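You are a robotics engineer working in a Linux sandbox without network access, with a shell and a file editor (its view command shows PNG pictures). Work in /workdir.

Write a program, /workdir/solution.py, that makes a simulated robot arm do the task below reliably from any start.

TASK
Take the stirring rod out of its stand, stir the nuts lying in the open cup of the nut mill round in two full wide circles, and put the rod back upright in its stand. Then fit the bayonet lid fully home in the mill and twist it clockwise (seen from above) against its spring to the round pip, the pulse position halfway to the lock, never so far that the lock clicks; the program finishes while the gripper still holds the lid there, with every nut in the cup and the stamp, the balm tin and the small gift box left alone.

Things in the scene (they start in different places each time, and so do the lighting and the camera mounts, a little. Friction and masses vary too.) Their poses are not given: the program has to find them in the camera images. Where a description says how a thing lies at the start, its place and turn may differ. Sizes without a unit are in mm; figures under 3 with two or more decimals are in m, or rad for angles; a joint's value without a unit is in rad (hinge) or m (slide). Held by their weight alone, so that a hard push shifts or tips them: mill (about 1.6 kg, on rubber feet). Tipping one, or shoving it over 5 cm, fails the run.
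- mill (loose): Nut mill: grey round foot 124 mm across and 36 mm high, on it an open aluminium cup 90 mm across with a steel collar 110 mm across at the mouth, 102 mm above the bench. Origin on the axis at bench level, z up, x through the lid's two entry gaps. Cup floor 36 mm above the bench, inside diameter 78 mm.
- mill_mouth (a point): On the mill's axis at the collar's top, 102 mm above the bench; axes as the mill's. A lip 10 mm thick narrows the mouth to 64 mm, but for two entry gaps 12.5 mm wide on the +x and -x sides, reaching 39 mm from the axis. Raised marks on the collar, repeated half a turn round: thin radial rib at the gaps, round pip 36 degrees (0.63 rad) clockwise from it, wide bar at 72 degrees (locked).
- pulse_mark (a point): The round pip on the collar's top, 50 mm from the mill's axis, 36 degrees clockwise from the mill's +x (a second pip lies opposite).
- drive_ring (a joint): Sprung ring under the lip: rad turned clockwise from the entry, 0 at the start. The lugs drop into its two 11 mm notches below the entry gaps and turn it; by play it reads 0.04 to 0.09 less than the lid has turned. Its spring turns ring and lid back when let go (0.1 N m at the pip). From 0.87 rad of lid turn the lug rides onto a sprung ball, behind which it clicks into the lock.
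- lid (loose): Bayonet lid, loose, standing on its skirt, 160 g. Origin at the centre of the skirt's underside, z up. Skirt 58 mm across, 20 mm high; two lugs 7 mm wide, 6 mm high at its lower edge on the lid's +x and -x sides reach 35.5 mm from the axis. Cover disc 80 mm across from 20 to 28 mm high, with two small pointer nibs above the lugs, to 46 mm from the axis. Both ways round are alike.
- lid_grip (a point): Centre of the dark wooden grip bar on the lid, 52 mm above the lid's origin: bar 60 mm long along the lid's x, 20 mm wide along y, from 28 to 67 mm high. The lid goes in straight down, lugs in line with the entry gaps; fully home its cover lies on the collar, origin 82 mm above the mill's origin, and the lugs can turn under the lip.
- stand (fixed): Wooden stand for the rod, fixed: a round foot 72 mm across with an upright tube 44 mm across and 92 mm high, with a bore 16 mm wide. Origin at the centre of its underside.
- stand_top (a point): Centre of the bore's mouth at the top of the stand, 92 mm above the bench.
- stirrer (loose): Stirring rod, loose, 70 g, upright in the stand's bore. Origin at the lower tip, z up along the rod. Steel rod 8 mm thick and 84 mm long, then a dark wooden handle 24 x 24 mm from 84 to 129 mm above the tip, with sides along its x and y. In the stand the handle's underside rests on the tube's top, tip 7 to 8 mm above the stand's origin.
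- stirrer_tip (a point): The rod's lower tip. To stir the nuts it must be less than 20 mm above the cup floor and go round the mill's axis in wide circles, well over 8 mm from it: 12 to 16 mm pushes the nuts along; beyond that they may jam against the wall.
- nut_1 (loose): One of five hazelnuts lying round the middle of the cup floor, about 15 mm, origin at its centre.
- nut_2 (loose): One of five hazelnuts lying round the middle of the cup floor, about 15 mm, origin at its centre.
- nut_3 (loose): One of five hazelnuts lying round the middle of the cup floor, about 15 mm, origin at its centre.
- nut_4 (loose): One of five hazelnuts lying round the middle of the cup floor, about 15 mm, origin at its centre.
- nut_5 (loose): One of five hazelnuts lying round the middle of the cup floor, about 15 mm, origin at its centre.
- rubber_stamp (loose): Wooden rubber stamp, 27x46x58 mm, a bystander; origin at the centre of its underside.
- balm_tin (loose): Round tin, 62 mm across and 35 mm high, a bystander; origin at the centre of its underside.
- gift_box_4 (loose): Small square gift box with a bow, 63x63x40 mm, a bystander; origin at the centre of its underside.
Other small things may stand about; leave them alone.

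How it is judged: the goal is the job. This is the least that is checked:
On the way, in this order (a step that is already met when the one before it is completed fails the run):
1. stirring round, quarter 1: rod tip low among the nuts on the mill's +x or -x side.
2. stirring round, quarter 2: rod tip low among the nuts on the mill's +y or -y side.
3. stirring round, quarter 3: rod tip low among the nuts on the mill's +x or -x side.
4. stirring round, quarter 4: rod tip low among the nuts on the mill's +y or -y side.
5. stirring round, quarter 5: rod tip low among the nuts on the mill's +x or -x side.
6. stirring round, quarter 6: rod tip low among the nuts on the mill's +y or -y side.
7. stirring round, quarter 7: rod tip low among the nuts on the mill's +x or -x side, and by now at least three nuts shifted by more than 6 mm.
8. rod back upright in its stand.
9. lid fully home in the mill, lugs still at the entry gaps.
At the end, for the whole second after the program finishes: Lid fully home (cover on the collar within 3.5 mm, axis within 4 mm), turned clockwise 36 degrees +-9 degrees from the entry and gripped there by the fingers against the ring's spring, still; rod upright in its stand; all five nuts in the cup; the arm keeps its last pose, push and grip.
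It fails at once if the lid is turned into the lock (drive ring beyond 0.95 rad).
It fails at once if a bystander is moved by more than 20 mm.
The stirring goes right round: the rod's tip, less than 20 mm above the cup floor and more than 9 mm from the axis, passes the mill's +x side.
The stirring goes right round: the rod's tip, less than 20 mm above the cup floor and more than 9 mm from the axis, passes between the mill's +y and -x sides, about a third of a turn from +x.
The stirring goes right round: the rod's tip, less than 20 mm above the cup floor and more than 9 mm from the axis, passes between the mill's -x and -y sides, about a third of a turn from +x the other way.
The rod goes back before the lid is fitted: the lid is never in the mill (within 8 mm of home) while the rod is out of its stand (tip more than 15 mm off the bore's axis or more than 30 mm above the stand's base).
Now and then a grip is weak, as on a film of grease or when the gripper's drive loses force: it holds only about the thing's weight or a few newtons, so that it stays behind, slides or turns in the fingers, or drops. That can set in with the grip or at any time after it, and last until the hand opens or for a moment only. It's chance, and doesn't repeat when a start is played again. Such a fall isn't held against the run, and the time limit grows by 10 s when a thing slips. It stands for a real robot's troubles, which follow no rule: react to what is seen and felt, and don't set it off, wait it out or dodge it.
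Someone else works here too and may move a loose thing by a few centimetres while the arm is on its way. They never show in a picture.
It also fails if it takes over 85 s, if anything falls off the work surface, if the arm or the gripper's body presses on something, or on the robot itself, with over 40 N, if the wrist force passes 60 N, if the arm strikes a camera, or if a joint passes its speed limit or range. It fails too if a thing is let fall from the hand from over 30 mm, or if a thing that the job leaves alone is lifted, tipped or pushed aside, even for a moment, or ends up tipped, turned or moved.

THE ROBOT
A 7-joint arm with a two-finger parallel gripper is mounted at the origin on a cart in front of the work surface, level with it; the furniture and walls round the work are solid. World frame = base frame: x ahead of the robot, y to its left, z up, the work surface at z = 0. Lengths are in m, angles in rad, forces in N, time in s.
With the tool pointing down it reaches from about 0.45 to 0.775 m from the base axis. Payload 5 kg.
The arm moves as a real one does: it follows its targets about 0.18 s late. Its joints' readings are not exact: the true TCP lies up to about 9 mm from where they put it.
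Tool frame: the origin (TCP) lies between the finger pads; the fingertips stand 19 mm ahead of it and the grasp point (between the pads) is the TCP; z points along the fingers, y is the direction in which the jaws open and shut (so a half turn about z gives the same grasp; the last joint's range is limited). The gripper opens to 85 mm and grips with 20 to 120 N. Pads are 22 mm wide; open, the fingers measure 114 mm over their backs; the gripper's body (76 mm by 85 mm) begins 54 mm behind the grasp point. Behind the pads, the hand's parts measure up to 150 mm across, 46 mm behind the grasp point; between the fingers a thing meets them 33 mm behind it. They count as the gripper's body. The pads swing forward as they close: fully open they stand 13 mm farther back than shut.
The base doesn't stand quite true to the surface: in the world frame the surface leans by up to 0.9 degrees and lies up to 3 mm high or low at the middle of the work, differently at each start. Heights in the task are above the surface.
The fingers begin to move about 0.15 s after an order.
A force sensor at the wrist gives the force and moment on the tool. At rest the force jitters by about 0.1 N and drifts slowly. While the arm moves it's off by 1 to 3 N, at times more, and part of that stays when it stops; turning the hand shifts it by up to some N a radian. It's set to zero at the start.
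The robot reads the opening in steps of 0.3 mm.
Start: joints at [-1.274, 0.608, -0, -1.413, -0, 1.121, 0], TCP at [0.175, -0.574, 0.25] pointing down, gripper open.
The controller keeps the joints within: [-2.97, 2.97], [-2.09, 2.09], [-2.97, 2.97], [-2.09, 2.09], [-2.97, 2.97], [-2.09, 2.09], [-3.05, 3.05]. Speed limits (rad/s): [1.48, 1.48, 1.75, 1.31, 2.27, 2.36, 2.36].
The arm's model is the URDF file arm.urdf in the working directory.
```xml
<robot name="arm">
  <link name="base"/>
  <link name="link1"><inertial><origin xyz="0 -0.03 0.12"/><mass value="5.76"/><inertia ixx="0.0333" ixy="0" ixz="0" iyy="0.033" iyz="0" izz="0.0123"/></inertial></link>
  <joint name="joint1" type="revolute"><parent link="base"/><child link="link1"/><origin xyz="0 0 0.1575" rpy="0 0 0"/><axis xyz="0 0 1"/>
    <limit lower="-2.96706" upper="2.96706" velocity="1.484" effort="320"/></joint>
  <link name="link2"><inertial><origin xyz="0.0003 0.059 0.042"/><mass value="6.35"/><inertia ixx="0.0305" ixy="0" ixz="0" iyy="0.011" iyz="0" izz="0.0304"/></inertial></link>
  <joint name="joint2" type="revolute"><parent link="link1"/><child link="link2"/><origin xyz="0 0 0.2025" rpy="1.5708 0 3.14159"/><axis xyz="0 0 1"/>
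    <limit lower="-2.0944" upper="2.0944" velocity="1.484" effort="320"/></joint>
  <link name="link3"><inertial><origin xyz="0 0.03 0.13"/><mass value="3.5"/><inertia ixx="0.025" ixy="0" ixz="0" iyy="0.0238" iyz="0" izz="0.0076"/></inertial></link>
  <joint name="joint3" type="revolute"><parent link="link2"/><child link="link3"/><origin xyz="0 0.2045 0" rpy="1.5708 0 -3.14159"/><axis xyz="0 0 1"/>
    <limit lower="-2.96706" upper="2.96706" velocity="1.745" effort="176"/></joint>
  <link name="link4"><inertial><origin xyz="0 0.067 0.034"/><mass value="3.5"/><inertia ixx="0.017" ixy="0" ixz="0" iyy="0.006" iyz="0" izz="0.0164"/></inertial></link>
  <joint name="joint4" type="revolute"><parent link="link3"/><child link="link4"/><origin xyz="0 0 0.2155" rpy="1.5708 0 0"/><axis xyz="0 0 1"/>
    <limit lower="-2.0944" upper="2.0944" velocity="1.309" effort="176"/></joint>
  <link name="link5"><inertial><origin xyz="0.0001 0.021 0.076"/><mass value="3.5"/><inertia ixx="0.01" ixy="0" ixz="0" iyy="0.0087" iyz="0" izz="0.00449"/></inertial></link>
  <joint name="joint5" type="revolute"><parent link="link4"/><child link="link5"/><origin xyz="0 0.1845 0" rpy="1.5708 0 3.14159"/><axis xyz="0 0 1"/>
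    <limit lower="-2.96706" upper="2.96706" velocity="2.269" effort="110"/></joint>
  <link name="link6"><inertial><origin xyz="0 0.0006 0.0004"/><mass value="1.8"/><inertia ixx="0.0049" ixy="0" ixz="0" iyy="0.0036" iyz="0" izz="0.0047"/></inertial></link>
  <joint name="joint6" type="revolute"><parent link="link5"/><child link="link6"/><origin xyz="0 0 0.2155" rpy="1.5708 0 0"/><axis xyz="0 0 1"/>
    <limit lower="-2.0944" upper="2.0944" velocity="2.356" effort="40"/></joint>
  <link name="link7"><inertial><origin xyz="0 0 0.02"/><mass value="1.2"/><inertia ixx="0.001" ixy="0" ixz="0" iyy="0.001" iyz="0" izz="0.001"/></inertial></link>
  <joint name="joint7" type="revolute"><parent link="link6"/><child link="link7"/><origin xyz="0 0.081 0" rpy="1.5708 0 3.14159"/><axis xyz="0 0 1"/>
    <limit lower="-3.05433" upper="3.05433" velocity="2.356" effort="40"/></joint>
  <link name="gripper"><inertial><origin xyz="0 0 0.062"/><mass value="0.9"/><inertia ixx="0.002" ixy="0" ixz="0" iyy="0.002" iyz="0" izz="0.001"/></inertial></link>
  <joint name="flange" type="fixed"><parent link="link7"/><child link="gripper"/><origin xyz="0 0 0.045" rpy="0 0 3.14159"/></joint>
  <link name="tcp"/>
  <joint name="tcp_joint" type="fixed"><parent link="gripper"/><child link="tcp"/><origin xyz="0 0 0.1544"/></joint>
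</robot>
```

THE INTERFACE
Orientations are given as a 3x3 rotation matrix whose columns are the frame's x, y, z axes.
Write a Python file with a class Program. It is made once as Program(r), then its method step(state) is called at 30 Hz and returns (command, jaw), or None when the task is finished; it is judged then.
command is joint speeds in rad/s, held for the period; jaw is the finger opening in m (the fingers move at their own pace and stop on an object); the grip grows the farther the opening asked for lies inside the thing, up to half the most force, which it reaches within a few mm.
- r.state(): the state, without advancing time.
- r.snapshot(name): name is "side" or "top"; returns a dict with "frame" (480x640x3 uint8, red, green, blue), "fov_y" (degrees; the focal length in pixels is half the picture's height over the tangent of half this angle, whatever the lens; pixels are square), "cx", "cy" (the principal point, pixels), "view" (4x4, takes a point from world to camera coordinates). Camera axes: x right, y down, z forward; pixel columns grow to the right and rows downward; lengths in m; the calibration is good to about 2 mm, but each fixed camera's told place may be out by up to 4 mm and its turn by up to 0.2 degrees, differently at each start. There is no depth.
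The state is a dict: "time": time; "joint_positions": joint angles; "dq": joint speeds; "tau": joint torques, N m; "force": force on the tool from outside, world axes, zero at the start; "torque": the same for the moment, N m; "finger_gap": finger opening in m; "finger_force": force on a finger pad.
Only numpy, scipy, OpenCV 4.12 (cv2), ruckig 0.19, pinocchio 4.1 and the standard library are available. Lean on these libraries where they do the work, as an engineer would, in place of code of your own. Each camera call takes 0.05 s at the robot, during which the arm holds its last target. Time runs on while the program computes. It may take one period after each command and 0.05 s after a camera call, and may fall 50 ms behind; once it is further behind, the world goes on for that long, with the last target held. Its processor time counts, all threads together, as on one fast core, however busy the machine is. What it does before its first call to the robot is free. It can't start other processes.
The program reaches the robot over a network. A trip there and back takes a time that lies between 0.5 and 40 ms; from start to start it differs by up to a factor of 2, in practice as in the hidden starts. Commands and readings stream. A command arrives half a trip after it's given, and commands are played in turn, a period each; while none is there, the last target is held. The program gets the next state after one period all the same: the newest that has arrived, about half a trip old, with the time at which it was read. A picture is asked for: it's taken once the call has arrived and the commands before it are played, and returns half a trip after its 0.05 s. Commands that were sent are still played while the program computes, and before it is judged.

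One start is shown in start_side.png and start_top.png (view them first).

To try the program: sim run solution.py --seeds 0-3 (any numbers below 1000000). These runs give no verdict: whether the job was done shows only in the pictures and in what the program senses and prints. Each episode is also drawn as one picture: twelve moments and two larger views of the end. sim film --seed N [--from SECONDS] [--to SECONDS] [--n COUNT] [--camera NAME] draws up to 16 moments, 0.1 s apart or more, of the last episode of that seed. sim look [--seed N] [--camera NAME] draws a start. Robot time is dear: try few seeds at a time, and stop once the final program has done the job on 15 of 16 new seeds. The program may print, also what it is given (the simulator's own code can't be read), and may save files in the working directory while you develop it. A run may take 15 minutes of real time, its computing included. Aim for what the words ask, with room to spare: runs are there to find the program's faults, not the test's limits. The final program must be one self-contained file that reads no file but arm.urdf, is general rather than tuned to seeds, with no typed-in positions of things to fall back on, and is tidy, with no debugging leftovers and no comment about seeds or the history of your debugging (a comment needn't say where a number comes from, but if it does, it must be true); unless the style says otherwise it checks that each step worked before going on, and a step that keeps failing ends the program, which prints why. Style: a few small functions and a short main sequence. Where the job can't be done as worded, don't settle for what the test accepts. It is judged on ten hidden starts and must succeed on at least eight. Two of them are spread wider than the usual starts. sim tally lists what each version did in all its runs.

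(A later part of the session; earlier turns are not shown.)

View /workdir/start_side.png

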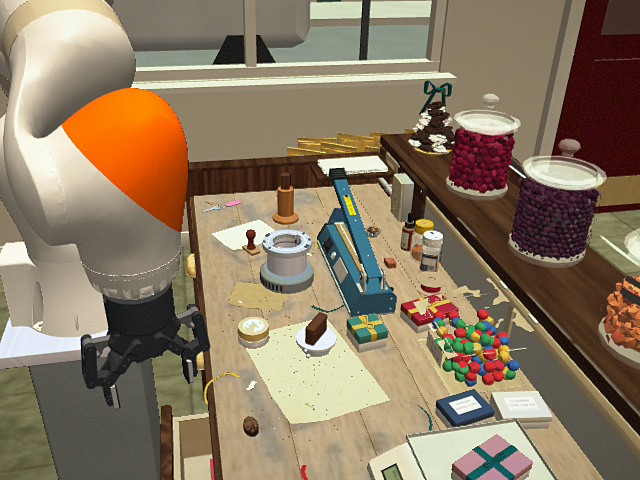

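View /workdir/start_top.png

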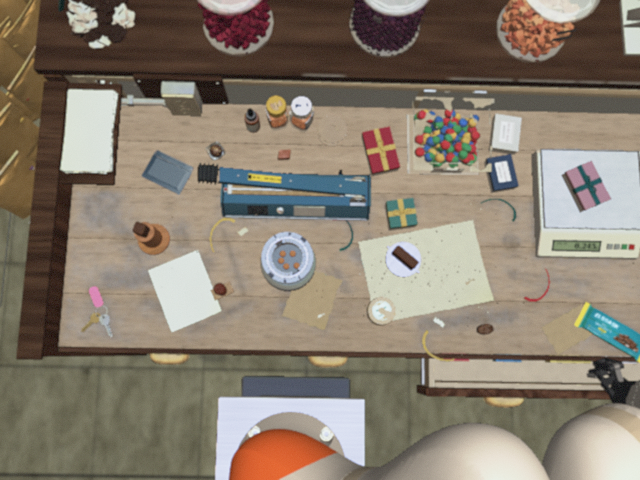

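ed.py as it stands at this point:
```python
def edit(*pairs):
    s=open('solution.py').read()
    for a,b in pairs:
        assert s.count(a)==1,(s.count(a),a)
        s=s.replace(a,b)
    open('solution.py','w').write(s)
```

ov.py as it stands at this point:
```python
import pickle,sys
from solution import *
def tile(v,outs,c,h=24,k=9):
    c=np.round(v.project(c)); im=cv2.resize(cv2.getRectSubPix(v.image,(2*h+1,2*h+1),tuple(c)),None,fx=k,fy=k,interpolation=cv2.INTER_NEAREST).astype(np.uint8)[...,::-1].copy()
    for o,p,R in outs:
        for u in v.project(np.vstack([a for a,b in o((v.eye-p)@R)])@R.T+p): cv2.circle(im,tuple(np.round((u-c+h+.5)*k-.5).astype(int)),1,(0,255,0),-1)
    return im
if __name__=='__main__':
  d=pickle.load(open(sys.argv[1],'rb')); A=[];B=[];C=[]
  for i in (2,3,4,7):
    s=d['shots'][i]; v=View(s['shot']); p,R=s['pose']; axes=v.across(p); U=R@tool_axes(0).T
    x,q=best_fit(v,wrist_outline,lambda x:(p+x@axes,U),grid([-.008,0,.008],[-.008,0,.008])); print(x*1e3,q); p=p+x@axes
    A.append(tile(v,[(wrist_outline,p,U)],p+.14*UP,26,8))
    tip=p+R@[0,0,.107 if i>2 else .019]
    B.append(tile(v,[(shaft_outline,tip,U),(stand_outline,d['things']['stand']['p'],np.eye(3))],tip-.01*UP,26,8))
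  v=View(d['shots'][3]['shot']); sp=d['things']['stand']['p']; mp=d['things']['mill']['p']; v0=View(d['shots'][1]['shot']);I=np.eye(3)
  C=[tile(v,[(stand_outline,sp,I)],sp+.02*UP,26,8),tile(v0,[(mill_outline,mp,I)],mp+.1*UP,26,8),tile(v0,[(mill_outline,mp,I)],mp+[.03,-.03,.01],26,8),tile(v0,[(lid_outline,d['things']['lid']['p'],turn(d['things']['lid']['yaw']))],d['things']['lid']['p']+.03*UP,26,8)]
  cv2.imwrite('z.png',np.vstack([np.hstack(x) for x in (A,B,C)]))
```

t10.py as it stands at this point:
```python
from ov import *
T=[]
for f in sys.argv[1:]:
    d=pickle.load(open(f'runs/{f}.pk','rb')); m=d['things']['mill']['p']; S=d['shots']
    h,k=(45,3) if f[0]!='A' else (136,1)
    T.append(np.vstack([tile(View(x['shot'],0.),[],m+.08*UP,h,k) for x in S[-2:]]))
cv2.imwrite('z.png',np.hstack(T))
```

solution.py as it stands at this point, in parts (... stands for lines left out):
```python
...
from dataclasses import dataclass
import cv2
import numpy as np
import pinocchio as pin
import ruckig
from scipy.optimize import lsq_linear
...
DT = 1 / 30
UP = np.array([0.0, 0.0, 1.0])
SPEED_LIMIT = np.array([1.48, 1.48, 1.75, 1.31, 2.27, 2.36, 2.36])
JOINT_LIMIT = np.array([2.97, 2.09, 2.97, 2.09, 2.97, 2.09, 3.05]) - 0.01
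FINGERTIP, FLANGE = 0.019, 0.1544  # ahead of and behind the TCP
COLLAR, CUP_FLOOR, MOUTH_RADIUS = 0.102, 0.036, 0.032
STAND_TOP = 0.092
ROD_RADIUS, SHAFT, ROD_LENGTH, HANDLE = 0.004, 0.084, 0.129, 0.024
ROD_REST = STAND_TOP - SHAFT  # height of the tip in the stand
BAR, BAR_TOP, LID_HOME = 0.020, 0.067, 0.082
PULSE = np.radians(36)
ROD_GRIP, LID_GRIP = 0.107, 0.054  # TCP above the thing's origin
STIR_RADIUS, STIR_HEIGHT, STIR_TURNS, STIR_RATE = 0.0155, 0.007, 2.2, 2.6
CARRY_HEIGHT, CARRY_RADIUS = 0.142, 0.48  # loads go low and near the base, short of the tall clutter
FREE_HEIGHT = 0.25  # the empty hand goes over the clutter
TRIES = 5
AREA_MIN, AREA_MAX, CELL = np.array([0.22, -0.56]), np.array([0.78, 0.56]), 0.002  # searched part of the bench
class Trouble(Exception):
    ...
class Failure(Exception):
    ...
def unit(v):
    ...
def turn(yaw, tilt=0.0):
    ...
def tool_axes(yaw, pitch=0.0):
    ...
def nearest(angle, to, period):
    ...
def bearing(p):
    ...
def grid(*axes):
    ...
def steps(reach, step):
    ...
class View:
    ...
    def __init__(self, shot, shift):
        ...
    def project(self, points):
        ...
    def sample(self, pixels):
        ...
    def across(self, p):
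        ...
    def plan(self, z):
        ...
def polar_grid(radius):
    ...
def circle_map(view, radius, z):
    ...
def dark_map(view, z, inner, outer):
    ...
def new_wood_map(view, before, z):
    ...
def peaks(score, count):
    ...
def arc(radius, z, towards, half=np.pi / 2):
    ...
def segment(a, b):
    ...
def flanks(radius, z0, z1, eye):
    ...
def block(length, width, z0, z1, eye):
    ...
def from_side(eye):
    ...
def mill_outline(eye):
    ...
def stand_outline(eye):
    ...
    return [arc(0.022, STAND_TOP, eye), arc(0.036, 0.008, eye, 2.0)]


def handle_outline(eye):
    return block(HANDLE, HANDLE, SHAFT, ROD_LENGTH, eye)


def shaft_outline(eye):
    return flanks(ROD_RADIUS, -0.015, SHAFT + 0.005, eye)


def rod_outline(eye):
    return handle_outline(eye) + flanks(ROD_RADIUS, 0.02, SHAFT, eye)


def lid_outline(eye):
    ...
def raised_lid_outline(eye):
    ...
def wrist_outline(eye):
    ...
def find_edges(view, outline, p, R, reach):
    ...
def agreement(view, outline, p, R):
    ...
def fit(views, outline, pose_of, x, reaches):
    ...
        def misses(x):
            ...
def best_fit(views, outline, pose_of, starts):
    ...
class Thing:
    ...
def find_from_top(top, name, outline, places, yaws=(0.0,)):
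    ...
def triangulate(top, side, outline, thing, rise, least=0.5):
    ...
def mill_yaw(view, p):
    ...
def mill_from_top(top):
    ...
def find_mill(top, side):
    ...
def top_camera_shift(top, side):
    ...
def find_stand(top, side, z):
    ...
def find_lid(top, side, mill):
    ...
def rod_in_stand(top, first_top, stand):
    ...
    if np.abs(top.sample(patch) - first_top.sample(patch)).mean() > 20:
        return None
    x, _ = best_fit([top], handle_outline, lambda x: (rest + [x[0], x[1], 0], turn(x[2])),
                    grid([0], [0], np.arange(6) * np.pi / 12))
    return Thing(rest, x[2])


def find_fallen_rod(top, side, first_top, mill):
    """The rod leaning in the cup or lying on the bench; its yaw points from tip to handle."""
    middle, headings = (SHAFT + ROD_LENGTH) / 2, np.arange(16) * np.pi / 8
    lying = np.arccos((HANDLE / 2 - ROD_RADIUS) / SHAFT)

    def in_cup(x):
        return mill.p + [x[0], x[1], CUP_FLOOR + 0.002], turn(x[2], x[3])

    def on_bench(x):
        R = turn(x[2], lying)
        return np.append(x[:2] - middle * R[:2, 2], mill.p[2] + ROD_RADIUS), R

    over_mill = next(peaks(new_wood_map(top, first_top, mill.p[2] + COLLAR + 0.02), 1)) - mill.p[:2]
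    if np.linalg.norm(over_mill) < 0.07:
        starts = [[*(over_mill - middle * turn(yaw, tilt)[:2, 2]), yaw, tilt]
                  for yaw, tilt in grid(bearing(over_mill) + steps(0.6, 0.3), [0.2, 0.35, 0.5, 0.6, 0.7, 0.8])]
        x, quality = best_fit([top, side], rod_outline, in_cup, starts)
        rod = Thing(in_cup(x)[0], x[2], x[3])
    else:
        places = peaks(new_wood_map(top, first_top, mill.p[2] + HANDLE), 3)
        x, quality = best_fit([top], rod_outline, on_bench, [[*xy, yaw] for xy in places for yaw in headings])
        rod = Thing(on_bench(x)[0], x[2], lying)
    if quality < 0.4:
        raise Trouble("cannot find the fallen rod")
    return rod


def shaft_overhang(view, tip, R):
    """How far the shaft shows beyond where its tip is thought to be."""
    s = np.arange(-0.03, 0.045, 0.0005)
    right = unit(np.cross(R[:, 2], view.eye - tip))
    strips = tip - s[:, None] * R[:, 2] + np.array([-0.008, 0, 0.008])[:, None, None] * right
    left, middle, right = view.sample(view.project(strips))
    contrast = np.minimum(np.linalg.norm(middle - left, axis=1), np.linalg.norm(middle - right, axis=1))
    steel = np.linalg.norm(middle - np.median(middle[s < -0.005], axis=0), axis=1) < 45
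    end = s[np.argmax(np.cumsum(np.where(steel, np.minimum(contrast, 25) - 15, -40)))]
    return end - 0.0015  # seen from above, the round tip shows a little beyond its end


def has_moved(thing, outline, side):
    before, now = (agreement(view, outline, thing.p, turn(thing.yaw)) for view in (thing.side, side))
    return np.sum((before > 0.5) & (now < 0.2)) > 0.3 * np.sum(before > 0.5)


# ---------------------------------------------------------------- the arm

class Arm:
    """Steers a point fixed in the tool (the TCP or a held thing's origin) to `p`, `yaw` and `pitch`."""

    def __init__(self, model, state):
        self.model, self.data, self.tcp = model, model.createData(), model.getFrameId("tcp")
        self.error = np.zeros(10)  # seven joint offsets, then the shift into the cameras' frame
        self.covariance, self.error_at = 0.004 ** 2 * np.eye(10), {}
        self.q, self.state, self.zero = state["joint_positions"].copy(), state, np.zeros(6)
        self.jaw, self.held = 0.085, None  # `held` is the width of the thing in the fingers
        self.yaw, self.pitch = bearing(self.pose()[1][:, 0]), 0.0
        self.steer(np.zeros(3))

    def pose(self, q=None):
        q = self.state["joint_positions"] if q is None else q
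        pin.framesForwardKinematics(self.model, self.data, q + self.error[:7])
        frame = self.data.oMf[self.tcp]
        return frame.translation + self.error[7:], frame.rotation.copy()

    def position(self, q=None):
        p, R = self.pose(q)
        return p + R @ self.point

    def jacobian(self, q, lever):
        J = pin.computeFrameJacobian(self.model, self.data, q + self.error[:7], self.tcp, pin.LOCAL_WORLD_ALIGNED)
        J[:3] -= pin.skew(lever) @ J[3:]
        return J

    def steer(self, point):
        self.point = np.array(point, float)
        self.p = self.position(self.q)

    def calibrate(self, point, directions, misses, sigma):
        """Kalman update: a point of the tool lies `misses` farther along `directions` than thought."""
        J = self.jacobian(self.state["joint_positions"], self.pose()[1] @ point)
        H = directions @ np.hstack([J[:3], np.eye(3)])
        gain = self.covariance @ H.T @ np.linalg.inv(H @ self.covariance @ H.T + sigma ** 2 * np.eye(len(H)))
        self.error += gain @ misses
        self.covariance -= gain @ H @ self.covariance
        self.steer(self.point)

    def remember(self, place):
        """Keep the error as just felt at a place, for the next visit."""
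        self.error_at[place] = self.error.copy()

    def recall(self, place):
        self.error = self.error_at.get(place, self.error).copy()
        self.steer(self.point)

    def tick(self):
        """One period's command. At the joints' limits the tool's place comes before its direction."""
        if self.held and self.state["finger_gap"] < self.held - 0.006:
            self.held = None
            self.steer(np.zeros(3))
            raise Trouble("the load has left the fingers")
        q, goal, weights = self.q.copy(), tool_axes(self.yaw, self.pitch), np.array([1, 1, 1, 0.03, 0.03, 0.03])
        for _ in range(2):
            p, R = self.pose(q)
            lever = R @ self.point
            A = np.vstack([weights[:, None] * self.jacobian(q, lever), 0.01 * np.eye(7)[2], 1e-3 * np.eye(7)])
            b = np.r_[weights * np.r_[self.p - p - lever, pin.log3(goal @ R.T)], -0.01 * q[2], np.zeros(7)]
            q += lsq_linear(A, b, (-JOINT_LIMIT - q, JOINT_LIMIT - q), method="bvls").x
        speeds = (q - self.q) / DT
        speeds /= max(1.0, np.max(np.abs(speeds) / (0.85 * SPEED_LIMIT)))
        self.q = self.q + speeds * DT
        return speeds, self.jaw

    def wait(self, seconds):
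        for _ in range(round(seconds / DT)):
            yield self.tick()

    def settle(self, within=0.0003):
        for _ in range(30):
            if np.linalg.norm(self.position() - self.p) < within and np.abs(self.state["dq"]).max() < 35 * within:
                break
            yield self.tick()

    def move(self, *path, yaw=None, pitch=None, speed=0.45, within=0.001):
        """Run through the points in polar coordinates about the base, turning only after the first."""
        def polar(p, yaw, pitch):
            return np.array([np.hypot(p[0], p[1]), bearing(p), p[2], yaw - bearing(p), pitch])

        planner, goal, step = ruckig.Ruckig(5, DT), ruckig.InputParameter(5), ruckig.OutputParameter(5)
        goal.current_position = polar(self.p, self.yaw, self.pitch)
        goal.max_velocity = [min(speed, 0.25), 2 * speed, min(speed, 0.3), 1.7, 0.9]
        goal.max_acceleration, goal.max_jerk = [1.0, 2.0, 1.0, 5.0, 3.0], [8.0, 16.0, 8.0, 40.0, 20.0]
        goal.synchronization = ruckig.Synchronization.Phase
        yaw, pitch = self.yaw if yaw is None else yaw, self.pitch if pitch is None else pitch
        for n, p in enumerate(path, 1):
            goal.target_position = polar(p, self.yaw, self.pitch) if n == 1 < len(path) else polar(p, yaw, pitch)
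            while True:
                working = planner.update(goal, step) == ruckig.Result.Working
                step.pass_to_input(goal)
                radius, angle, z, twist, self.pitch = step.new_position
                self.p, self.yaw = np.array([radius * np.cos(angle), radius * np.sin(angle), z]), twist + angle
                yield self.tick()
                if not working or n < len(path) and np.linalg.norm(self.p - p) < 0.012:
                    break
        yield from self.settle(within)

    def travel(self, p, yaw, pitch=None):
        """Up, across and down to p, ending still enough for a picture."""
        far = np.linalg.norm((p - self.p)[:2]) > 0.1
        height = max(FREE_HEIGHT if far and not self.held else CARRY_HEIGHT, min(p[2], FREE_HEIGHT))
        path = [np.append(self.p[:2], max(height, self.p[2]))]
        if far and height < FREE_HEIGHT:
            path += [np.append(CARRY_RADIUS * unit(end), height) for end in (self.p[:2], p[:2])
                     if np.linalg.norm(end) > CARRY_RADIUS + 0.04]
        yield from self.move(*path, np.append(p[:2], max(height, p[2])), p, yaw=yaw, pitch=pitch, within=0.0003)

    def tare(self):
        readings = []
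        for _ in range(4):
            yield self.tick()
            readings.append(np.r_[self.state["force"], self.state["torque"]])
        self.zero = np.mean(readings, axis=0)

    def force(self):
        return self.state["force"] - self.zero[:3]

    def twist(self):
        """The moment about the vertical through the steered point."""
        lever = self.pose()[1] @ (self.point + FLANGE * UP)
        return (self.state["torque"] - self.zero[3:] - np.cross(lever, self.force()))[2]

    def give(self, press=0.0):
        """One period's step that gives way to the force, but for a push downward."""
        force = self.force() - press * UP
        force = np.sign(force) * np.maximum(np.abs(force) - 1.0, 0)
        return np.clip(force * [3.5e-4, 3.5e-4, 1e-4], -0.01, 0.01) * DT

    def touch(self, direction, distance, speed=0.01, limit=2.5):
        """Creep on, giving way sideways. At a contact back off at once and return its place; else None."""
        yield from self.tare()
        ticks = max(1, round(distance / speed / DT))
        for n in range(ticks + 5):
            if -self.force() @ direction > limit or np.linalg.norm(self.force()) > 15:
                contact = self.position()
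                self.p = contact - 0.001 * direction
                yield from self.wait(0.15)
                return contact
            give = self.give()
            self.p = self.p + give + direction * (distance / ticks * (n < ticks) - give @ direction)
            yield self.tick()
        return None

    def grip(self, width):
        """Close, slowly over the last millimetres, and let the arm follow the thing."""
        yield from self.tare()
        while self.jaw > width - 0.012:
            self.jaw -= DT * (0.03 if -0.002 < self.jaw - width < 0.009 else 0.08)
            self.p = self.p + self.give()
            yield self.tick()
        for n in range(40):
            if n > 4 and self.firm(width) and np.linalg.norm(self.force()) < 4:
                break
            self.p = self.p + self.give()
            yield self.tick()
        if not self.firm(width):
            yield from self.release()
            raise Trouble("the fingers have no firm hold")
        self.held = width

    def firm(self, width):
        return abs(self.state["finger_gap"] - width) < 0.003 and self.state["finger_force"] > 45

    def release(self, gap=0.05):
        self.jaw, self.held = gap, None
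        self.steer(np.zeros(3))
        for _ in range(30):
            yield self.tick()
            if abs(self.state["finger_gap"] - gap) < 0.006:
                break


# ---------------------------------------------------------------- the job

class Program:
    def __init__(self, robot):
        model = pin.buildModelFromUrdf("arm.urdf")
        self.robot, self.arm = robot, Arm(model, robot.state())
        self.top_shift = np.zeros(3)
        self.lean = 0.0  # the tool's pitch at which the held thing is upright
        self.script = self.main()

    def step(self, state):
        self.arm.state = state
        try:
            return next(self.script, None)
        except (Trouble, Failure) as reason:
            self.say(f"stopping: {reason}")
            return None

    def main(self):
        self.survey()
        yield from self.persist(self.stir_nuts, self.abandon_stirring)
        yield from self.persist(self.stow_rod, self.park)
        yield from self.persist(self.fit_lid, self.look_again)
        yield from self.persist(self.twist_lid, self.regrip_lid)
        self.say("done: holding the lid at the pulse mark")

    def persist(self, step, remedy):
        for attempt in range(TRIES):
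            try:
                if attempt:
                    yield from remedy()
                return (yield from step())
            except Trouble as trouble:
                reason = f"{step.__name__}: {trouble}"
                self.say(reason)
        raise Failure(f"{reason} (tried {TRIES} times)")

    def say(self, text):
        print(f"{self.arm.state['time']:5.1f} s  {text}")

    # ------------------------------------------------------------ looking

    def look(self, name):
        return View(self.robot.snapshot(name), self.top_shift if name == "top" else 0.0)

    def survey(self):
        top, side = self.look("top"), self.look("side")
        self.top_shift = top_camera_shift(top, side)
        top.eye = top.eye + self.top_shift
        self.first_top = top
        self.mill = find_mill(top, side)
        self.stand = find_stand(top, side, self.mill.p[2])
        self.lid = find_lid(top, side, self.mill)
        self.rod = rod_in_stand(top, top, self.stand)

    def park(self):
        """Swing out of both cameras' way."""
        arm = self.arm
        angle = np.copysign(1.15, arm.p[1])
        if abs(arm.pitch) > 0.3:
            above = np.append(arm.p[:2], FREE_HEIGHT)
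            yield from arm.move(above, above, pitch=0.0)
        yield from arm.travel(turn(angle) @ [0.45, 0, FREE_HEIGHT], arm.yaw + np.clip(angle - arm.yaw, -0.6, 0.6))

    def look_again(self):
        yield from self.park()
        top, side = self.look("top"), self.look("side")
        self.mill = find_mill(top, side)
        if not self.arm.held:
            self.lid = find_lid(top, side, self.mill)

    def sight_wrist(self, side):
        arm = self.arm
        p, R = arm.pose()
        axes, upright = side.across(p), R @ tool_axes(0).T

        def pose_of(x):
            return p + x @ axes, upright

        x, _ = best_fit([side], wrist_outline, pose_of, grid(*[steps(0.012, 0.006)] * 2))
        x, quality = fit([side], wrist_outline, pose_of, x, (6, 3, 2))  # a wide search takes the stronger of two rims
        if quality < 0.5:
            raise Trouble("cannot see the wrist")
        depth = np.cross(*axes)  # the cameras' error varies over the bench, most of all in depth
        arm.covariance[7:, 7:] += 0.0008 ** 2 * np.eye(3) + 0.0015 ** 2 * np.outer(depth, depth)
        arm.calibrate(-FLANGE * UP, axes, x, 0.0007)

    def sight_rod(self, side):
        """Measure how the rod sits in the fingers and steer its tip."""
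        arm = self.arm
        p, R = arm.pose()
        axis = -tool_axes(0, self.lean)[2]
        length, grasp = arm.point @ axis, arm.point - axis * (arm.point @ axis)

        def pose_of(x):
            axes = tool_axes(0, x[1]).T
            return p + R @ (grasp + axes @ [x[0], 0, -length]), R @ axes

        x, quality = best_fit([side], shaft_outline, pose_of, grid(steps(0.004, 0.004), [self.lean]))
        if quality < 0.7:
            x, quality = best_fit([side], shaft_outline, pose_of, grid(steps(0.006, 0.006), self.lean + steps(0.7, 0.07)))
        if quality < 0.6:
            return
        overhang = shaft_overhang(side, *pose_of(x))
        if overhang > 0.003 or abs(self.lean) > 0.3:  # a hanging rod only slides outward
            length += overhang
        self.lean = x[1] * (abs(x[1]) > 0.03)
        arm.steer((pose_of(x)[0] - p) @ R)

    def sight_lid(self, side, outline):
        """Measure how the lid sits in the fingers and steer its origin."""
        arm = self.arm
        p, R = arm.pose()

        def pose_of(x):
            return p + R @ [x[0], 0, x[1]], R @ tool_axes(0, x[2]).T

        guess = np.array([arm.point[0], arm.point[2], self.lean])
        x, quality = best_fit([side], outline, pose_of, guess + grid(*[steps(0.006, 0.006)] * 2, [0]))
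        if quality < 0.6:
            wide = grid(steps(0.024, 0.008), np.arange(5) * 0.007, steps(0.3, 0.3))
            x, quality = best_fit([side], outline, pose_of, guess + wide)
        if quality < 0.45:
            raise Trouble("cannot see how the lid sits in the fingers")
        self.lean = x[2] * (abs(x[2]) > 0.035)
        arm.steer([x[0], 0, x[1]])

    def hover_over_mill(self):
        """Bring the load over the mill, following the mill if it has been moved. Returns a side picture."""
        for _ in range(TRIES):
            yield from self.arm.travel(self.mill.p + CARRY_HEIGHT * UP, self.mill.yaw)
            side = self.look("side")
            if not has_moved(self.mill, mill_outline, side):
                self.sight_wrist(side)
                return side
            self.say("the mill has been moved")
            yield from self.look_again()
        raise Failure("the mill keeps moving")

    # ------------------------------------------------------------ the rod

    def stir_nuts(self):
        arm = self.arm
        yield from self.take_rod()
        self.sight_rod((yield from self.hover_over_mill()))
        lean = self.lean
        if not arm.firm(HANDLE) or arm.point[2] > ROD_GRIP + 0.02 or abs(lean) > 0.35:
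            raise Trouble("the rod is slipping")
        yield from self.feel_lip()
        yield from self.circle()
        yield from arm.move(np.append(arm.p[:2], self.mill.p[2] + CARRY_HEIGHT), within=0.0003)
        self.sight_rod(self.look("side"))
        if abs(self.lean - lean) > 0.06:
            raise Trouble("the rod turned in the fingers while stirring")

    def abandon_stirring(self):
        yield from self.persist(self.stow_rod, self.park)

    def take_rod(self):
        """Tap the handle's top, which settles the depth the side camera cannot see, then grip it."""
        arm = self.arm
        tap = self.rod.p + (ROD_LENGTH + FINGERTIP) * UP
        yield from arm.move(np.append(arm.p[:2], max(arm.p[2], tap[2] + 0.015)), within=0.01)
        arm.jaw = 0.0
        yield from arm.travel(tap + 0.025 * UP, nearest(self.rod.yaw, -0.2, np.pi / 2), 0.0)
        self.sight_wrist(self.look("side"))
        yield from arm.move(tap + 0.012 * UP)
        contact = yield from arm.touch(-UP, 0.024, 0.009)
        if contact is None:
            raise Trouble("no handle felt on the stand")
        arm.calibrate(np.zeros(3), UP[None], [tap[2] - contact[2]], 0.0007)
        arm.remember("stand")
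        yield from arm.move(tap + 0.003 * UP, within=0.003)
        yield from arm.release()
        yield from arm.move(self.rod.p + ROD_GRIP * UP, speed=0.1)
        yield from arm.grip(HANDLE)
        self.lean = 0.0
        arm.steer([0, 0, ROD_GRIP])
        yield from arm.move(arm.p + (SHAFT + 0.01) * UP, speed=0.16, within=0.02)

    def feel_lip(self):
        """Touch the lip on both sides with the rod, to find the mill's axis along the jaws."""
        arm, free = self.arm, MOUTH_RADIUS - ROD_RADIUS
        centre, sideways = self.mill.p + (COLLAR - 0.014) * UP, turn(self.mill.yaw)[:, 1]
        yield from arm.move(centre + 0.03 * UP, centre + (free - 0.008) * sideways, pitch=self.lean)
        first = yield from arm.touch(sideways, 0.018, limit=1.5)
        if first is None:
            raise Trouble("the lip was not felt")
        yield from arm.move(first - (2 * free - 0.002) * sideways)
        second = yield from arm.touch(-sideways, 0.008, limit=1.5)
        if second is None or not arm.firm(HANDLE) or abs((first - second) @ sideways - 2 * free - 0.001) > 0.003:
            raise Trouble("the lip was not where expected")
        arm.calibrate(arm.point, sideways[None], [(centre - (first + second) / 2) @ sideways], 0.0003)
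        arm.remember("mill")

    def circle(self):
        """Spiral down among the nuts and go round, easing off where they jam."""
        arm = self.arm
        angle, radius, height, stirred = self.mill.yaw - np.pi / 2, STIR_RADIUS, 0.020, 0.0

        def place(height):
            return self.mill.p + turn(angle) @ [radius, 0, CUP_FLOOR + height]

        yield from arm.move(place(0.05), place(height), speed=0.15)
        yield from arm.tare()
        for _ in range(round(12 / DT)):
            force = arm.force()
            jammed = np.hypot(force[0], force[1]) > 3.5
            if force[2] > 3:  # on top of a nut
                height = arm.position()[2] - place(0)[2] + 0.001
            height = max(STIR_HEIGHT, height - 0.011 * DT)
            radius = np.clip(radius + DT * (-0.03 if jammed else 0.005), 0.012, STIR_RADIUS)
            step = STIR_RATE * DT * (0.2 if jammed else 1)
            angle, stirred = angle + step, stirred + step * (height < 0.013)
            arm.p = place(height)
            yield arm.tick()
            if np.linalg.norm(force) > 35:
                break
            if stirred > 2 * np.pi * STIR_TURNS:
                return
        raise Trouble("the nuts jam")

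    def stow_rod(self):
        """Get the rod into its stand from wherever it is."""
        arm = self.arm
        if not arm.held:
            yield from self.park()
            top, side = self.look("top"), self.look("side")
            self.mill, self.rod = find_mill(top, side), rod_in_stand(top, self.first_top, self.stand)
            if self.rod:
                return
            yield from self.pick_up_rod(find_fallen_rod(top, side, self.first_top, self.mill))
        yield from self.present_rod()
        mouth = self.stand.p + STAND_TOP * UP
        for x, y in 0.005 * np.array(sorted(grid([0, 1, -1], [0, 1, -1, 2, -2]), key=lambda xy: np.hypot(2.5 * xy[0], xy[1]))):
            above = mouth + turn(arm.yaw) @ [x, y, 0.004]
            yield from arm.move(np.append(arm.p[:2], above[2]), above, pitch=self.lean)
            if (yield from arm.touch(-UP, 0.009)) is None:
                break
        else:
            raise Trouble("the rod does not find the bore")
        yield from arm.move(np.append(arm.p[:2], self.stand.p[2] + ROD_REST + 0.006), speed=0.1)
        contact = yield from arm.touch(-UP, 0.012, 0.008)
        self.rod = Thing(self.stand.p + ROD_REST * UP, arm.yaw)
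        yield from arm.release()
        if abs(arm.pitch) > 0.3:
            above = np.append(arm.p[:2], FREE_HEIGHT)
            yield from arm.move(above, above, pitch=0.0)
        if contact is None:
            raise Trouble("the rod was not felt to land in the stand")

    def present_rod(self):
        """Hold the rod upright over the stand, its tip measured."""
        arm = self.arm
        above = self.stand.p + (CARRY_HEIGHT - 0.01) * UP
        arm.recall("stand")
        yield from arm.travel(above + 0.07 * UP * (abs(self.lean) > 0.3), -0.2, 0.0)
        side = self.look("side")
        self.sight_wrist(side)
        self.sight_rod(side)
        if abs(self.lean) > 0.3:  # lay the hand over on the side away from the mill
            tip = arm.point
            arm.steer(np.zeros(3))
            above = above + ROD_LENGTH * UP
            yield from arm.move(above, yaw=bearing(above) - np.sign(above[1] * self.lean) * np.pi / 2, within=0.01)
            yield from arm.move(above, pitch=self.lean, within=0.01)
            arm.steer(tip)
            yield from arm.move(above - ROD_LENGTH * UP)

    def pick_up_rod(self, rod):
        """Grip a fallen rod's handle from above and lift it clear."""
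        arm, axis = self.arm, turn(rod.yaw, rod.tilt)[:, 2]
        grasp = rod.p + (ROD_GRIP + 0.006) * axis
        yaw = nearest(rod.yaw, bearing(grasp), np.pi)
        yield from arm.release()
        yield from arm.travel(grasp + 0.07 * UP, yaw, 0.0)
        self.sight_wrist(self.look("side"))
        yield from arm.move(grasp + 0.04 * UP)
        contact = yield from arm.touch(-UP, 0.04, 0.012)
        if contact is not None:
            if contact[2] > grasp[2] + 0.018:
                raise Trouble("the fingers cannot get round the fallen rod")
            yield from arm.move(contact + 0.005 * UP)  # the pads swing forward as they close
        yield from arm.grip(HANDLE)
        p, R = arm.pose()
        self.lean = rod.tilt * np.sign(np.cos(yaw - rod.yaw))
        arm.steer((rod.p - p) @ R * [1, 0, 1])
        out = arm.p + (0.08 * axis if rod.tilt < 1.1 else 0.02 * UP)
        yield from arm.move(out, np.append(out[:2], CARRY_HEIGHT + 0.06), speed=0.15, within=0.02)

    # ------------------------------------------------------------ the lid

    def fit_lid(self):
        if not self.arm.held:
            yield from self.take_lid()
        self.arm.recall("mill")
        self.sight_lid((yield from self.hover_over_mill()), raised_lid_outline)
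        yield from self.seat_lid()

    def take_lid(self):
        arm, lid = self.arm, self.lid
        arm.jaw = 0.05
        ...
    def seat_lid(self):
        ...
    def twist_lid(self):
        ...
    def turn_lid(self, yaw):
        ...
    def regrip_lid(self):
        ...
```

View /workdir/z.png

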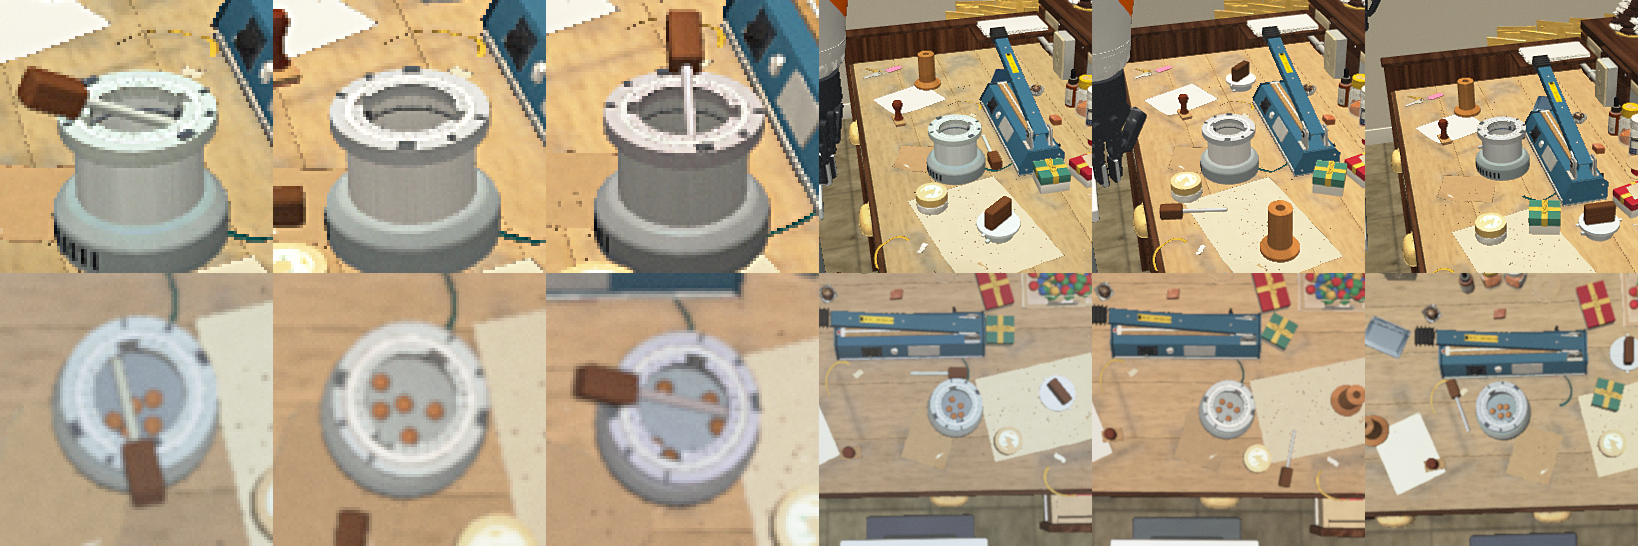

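```bash
cd /workdir; python - <<'E'
from ed import edit
s=open('solution.py').read()
a=s.index('def find_fallen_rod'); b=s.index('def shaft_overhang')
s=s[:a]+'''def find_fallen_rod(top, side, first_top, mill, lid):
    """The rod resting on the mill or lying on the bench; its yaw points from tip to handle."""
    lying, headings = np.arccos((HANDLE / 2 - ROD_RADIUS) / SHAFT), np.arange(16) * np.pi / 8
    on_bench, on_mill = mill.p[2] + HANDLE / 2 + 0.002, mill.p[2] + COLLAR + 0.02

    def pose_of(x):  # from the handle's centre
        R = turn(x[3], x[4])
        return x[:3] - (SHAFT + ROD_LENGTH) / 2 * R[:, 2], R

    def handles(z):
        return [xy for xy in peaks(new_wood_map(top, first_top, z), 3) if np.linalg.norm(xy - lid.p[:2]) > 0.045]

    starts = [[*xy, on_mill, bearing(xy - mill.p[:2]) + yaw, tilt] for xy in handles(on_mill)
              if np.linalg.norm(xy - mill.p[:2]) < 0.09 for yaw, tilt in grid(steps(0.6, 0.3), [0.4, 0.7, 1.0, 1.25, lying])]
    if starts:
        x, quality = best_fit([top, side], rod_outline, pose_of, starts)
        if quality > 0.58:
            return Thing(pose_of(x)[0], x[3], x[4])
    starts = [[*xy, yaw] for xy in handles(on_bench) for yaw in headings]
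    x, quality = best_fit([top], rod_outline, lambda x: pose_of(np.r_[x[:2], on_bench, x[2], lying]), starts)
    if quality < 0.58:
        raise Trouble("cannot find the fallen rod")
    return Thing(pose_of(np.r_[x[:2], on_bench, x[2], lying])[0], x[2], lying)


'''+s[b:]
a=s.index('    def pick_up_rod'); b=s.index('    # ------------------------------------------------------------ the lid')
s=s[:a]+'''    def pick_up_rod(self, rod):
        """Grip a fallen rod's handle from above and lift it clear."""
        arm, axis = self.arm, turn(rod.yaw, rod.tilt)[:, 2]
        grasp = rod.p + (ROD_GRIP + 0.004) * axis
        on_mill = grasp[2] > COLLAR / 2
        grasp[2] = max(grasp[2], self.mill.p[2] + COLLAR * on_mill + FINGERTIP + 0.002)
        yaw = nearest(rod.yaw, bearing(grasp), np.pi)
        knuckles = grasp + steps(0.06, 0.02)[:, None] * turn(yaw)[:, 1]
        for thing, room in ((self.mill, 0.065), (self.stand, 0.04)):
            if not on_mill and np.linalg.norm((knuckles - thing.p)[:, :2], axis=1).min() < room:
                raise Failure("the rod has fallen where the hand has no room to grip it")
        yield from arm.release()
        yield from arm.travel(grasp + 0.1 * UP, yaw, 0.0)
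        self.sight_wrist(self.look("side"))
        yield from arm.move(grasp + 0.03 * UP, speed=0.1)
        contact = yield from arm.touch(-UP, 0.028)
        if contact is not None:
            if contact[2] > grasp[2] + 0.012:
                raise Trouble("the fingers cannot get round the fallen rod")
            yield from arm.move(contact + 0.004 * UP)  # the pads swing forward as they close
        yield from arm.grip(HANDLE)
        p, R = arm.pose()
        self.lean = np.arctan2(axis @ R[:, 0], -axis @ R[:, 2])
        arm.steer((rod.p - p) @ R * [1, 0, 1])
        out = arm.p + 0.005 * UP + on_mill * (0.02 + 0.07 * np.cos(rod.tilt)) * axis  # from under the lip
        yield from arm.move(out, np.append(out[:2], CARRY_HEIGHT + 0.06), speed=0.15, within=0.02)

'''+s[b:]
open('solution.py','w').write(s)
edit(('''            yield from self.park()
            top, side = self.look("top"), self.look("side")
            self.mill, self.rod = find_mill(top, side), rod_in_stand(top, self.first_top, self.stand)
''','''            top, side = yield from self.look_again()
            self.rod = rod_in_stand(top, self.first_top, self.stand)
'''),
('self.first_top, self.mill))','self.first_top, self.mill, self.lid))'),
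('''            self.lid = find_lid(top, side, self.mill)

''','''            self.lid = find_lid(top, side, self.mill)
        return top, side

'''))
E
cat > t11.py <<'E'
from ov import *; import solution,time
np.set_printoptions(precision=3,suppress=True)
bf=solution.best_fit
def w(*a):
    o=bf(*a)
    if a[1] is rod_outline: print('   ',o)
    return o
solution.best_fit=w; T=[]
for f in 'B13 B0 F3 A13 A0 A2 A12'.split():
    S=pickle.load(open(f'runs/{f}.pk','rb'))['shots']; sh=top_camera_shift(View(S[0]['shot'],0.),View(S[1]['shot'],0.))
    first=View(S[0]['shot'],sh); top,side=View(S[-1]['shot'],sh),View(S[-2]['shot'],0.)
    m0=find_mill(first,View(S[1]['shot'],0.)); m=find_mill(top,side); st=find_stand(first,View(S[1]['shot'],0.),m0.p[2]); lid=find_lid(top,side,m)
    print(f,(m.p-m0.p)*1e3,m.yaw-m0.yaw,lid.p,rod_in_stand(top,first,st)); t=time.process_time()
    try: r=find_fallen_rod(top,side,first,m,lid)
    except Trouble as e: print(e); continue
    R=turn(r.yaw,r.tilt); print('   ',r.p+.11*R[:,2],r.yaw,r.tilt,time.process_time()-t)
    T.append(np.vstack([tile(v,[(rod_outline,r.p,R)],r.p+.07*R[:,2],38,4) for v in (top,side)]))
cv2.imwrite('z.png',np.hstack(T))
E
python t11.py
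```

View /workdir/z.png

```text
B13 [-0.135  0.     0.001] -0.0017331241486795435 [ 0.46  -0.32  -0.002] None
    (array([ 0.373, -0.094,  0.124, -3.094,  1.031]), np.float64(0.6286967148308523))
    [ 0.37  -0.094  0.125] -3.0942963592381454 1.031397088126196 0.1071026220000002
B0 [-0.024 -0.118  0.079] 6.7794768430218255e-06 [0.543 0.272 0.004] None
    (array([ 0.335, -0.05 ,  6.024]), np.float64(0.5516479920191205))
cannot find the fallen rod
F3 [ 0.186  0.492 -0.222] -0.009391640117637934 [ 0.42   0.291 -0.006] None
    (array([ 0.463, -0.062,  0.119,  1.506,  0.763]), np.float64(0.7139063614986223))
    [ 0.463 -0.06   0.122] 1.505752692176366 0.7626877553932984 0.10511563099999988
A13 [-0.     0.011 -0.043] 0.0009896172527026348 [ 0.46  -0.32  -0.002] None
    (array([ 0.494, -0.1  ,  0.122, -0.658,  1.478]), np.float64(0.44506668223807466))
    (array([ 0.512, -0.104,  4.682]), np.float64(0.8563465996584828))
    [ 0.512 -0.108  0.013] 4.6823685323973026 1.4754136677866871 0.14746372700000032
A0 [-0.016  0.037 -0.015] -0.0004467938980061703 [0.543 0.272 0.004] None
    (array([ 0.283, -0.217,  2.773]), np.float64(0.4721350994572997))
cannot find the fallen rod
A2 [-0.047  0.029  0.001] 0.0009285149632463074 [ 0.592 -0.258  0.001] None
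    (array([0.524, 0.142, 0.415]), np.float64(0.5839769354913136))
    [0.528 0.143 0.018] 0.41530987737560615 1.4754136677866871 0.11255633499999984
Traceback (most recent call last):
  File "/workdir/t11.py", line 12, in <module>
    m0=find_mill(first,View(S[1]['shot'],0.)); m=find_mill(top,side); st=find_stand(first,View(S[1]['shot'],0.),m0.p[2]); lid=find_lid(top,side,m)
                                                 ~~~~~~~~~^^^^^^^^^^
  File "/workdir/solution.py", line 320, in find_mill
    mill = triangulate(top, side, mill_outline, mill_from_top(top), 0.01)
                                                ~~~~~~~~~~~~~^^^^^
  File "/workdir/solution.py", line 316, in mill_from_top
    return find_from_top(top, "mill", mill_outline, [np.append(xy, 0) for xy in peaks(score, 2)])
  File "/workdir/solution.py", line 285, in find_from_top
    raise Trouble(f"cannot see the {name} standing anywhere")
solution.Trouble: cannot see the mill standing anywhere
```

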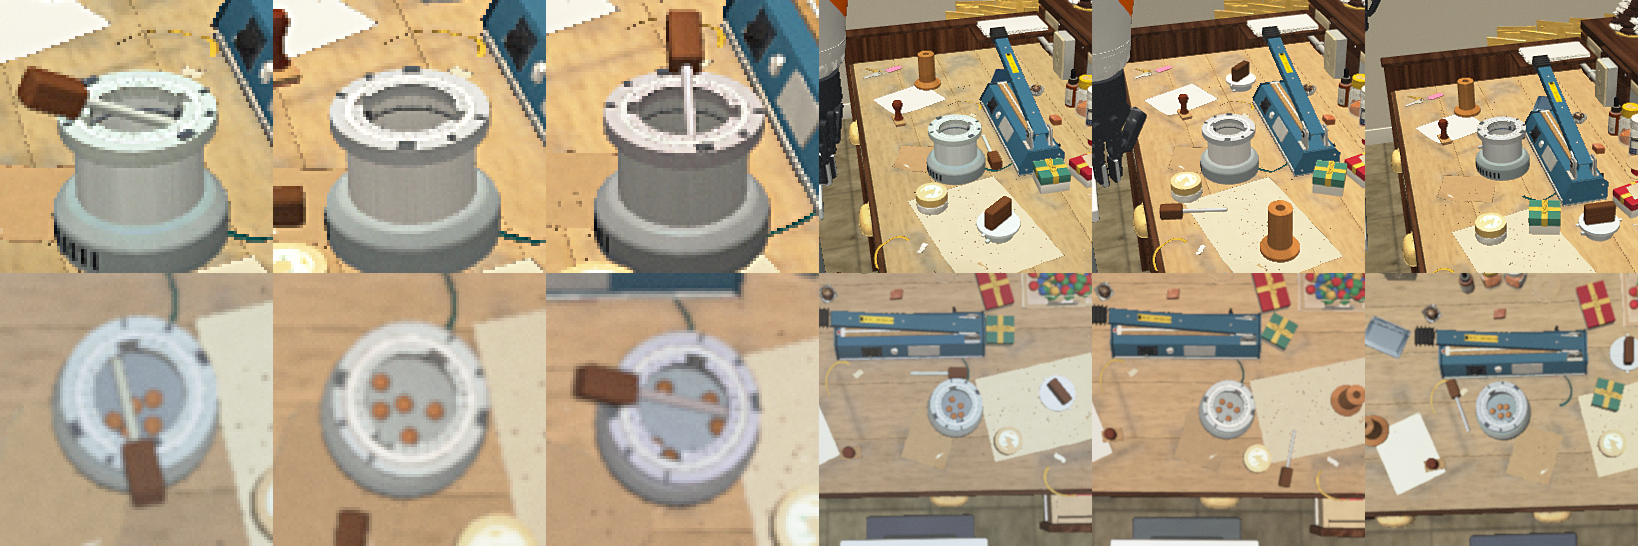

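```bash
cd /workdir; sed -i "s/ A12'/'/" t11.py; sed -i 's/quality < 0.58:/quality < 0.4:/' solution.py; python t11.py >/dev/null
```

View /workdir/z.png

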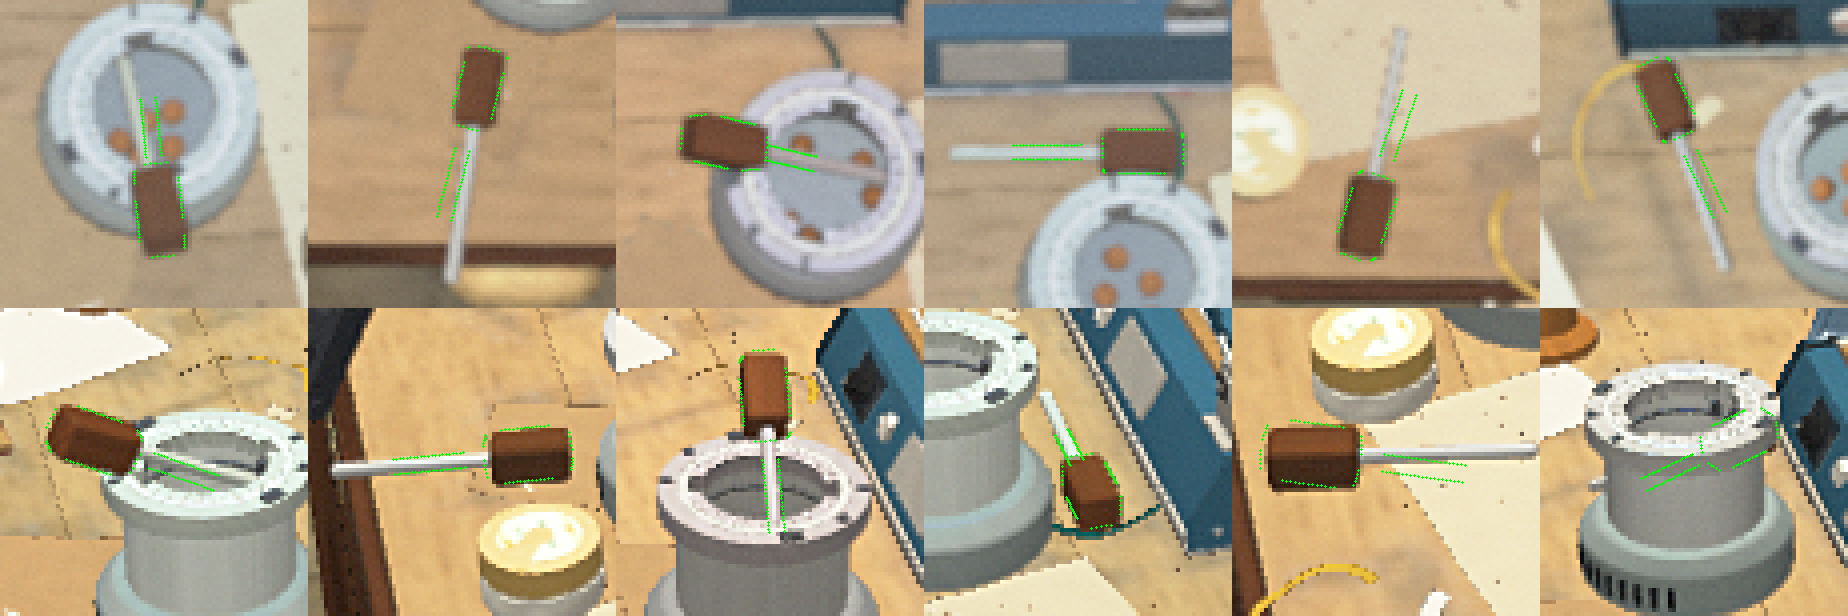

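```bash
cd /workdir; python - <<'E'
from ed import edit
edit(('flanks(ROD_RADIUS, 0.02, SHAFT, eye)','shaft_outline(eye)'),
('''        x, quality = best_fit([top, side], rod_outline, pose_of, starts)
''','''        x, _ = best_fit([top, side], rod_outline, pose_of, starts)
        x, quality = best_fit([top, side], rod_outline, pose_of, x + grid([0], [0], [0], steps(0.18, 0.06), steps(0.48, 0.08)))
'''),
('''    starts = [[*xy, yaw] for xy in handles(on_bench) for yaw in headings]
    x, quality = best_fit([top], rod_outline, lambda x: pose_of(np.r_[x[:2], on_bench, x[2], lying]), starts)
    if quality < 0.4:
        raise Trouble("cannot find the fallen rod")
    return Thing(pose_of(np.r_[x[:2], on_bench, x[2], lying])[0], x[2], lying)
''','''    starts = [[*xy, yaw] for xy in handles(on_bench) for yaw in headings]
    x, quality = best_fit([top], rod_outline, lying_pose_of, starts) if starts else (None, 0)
    if quality < 0.58:
        raise Trouble("cannot find the fallen rod")
    return Thing(lying_pose_of(x)[0], x[2], lying)
'''),
('np.arange(16) * np.pi / 8\n    on_bench','np.arange(0, 2 * np.pi, 0.06)\n    on_bench'),
('''    def handles(z):''','''    def lying_pose_of(x):
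        return pose_of(np.r_[x[:2], on_bench, x[2], lying])

    def handles(z):'''),
('first_top, z), 3) if','first_top, z), 2) if'))
E
python t11.py
```

View /workdir/z.png

```text
B13 [-0.135  0.     0.001] -0.0017331241486795435 [ 0.46  -0.32  -0.002] None
    (array([ 0.372, -0.094,  0.123, -2.883,  0.988]), np.float64(0.5310694047778289))
    (array([ 0.373, -0.094,  0.124, -2.964,  1.059]), np.float64(0.7335802130970631))
    [ 0.37  -0.095  0.125] -2.963882122938566 1.0592272793378137 0.4931733500000002
B0 [-0.024 -0.118  0.079] 6.7794768430218255e-06 [0.543 0.272 0.004] None
    (array([ 0.335, -0.05 ,  6.136]), np.float64(0.7674315815224337))
    [ 0.339 -0.051  0.016] 6.135700763688277 1.4754136677866871 0.4800572279999997
F3 [ 0.186  0.492 -0.222] -0.009391640117637934 [ 0.42   0.291 -0.006] None
    (array([ 0.462, -0.063,  0.12 ,  1.459,  0.917]), np.float64(0.6187353667706089))
    (array([ 0.463, -0.062,  0.119,  1.502,  0.767]), np.float64(0.6206000448671343))
    [ 0.463 -0.06   0.122] 1.5022976597571973 0.7666357063583001 0.497144676
A13 [-0.     0.011 -0.043] 0.0009896172527026348 [ 0.46  -0.32  -0.002] None
    (array([ 0.493, -0.099,  0.124, -0.76 ,  0.625]), np.float64(0.419119941540462))
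    (array([ 0.491, -0.104,  0.126, -0.857,  0.636]), np.float64(0.43371079283305275))
    (array([ 0.512, -0.104,  4.68 ]), np.float64(0.8684969171628064))
    [ 0.512 -0.108  0.013] 4.680426434215576 1.4754136677866871 0.7279767030000004
A0 [-0.016  0.037 -0.015] -0.0004467938980061703 [0.543 0.272 0.004] None
    (array([ 0.284, -0.217,  2.901]), np.float64(0.5421819238523027))
cannot find the fallen rod
A2 [-0.047  0.029  0.001] 0.0009285149632463074 [ 0.592 -0.258  0.001] None
    (array([0.525, 0.142, 0.313]), np.float64(0.7241770208540947))
    [0.529 0.144 0.018] 0.31335645125425904 1.4754136677866871 0.4920101319999999
```

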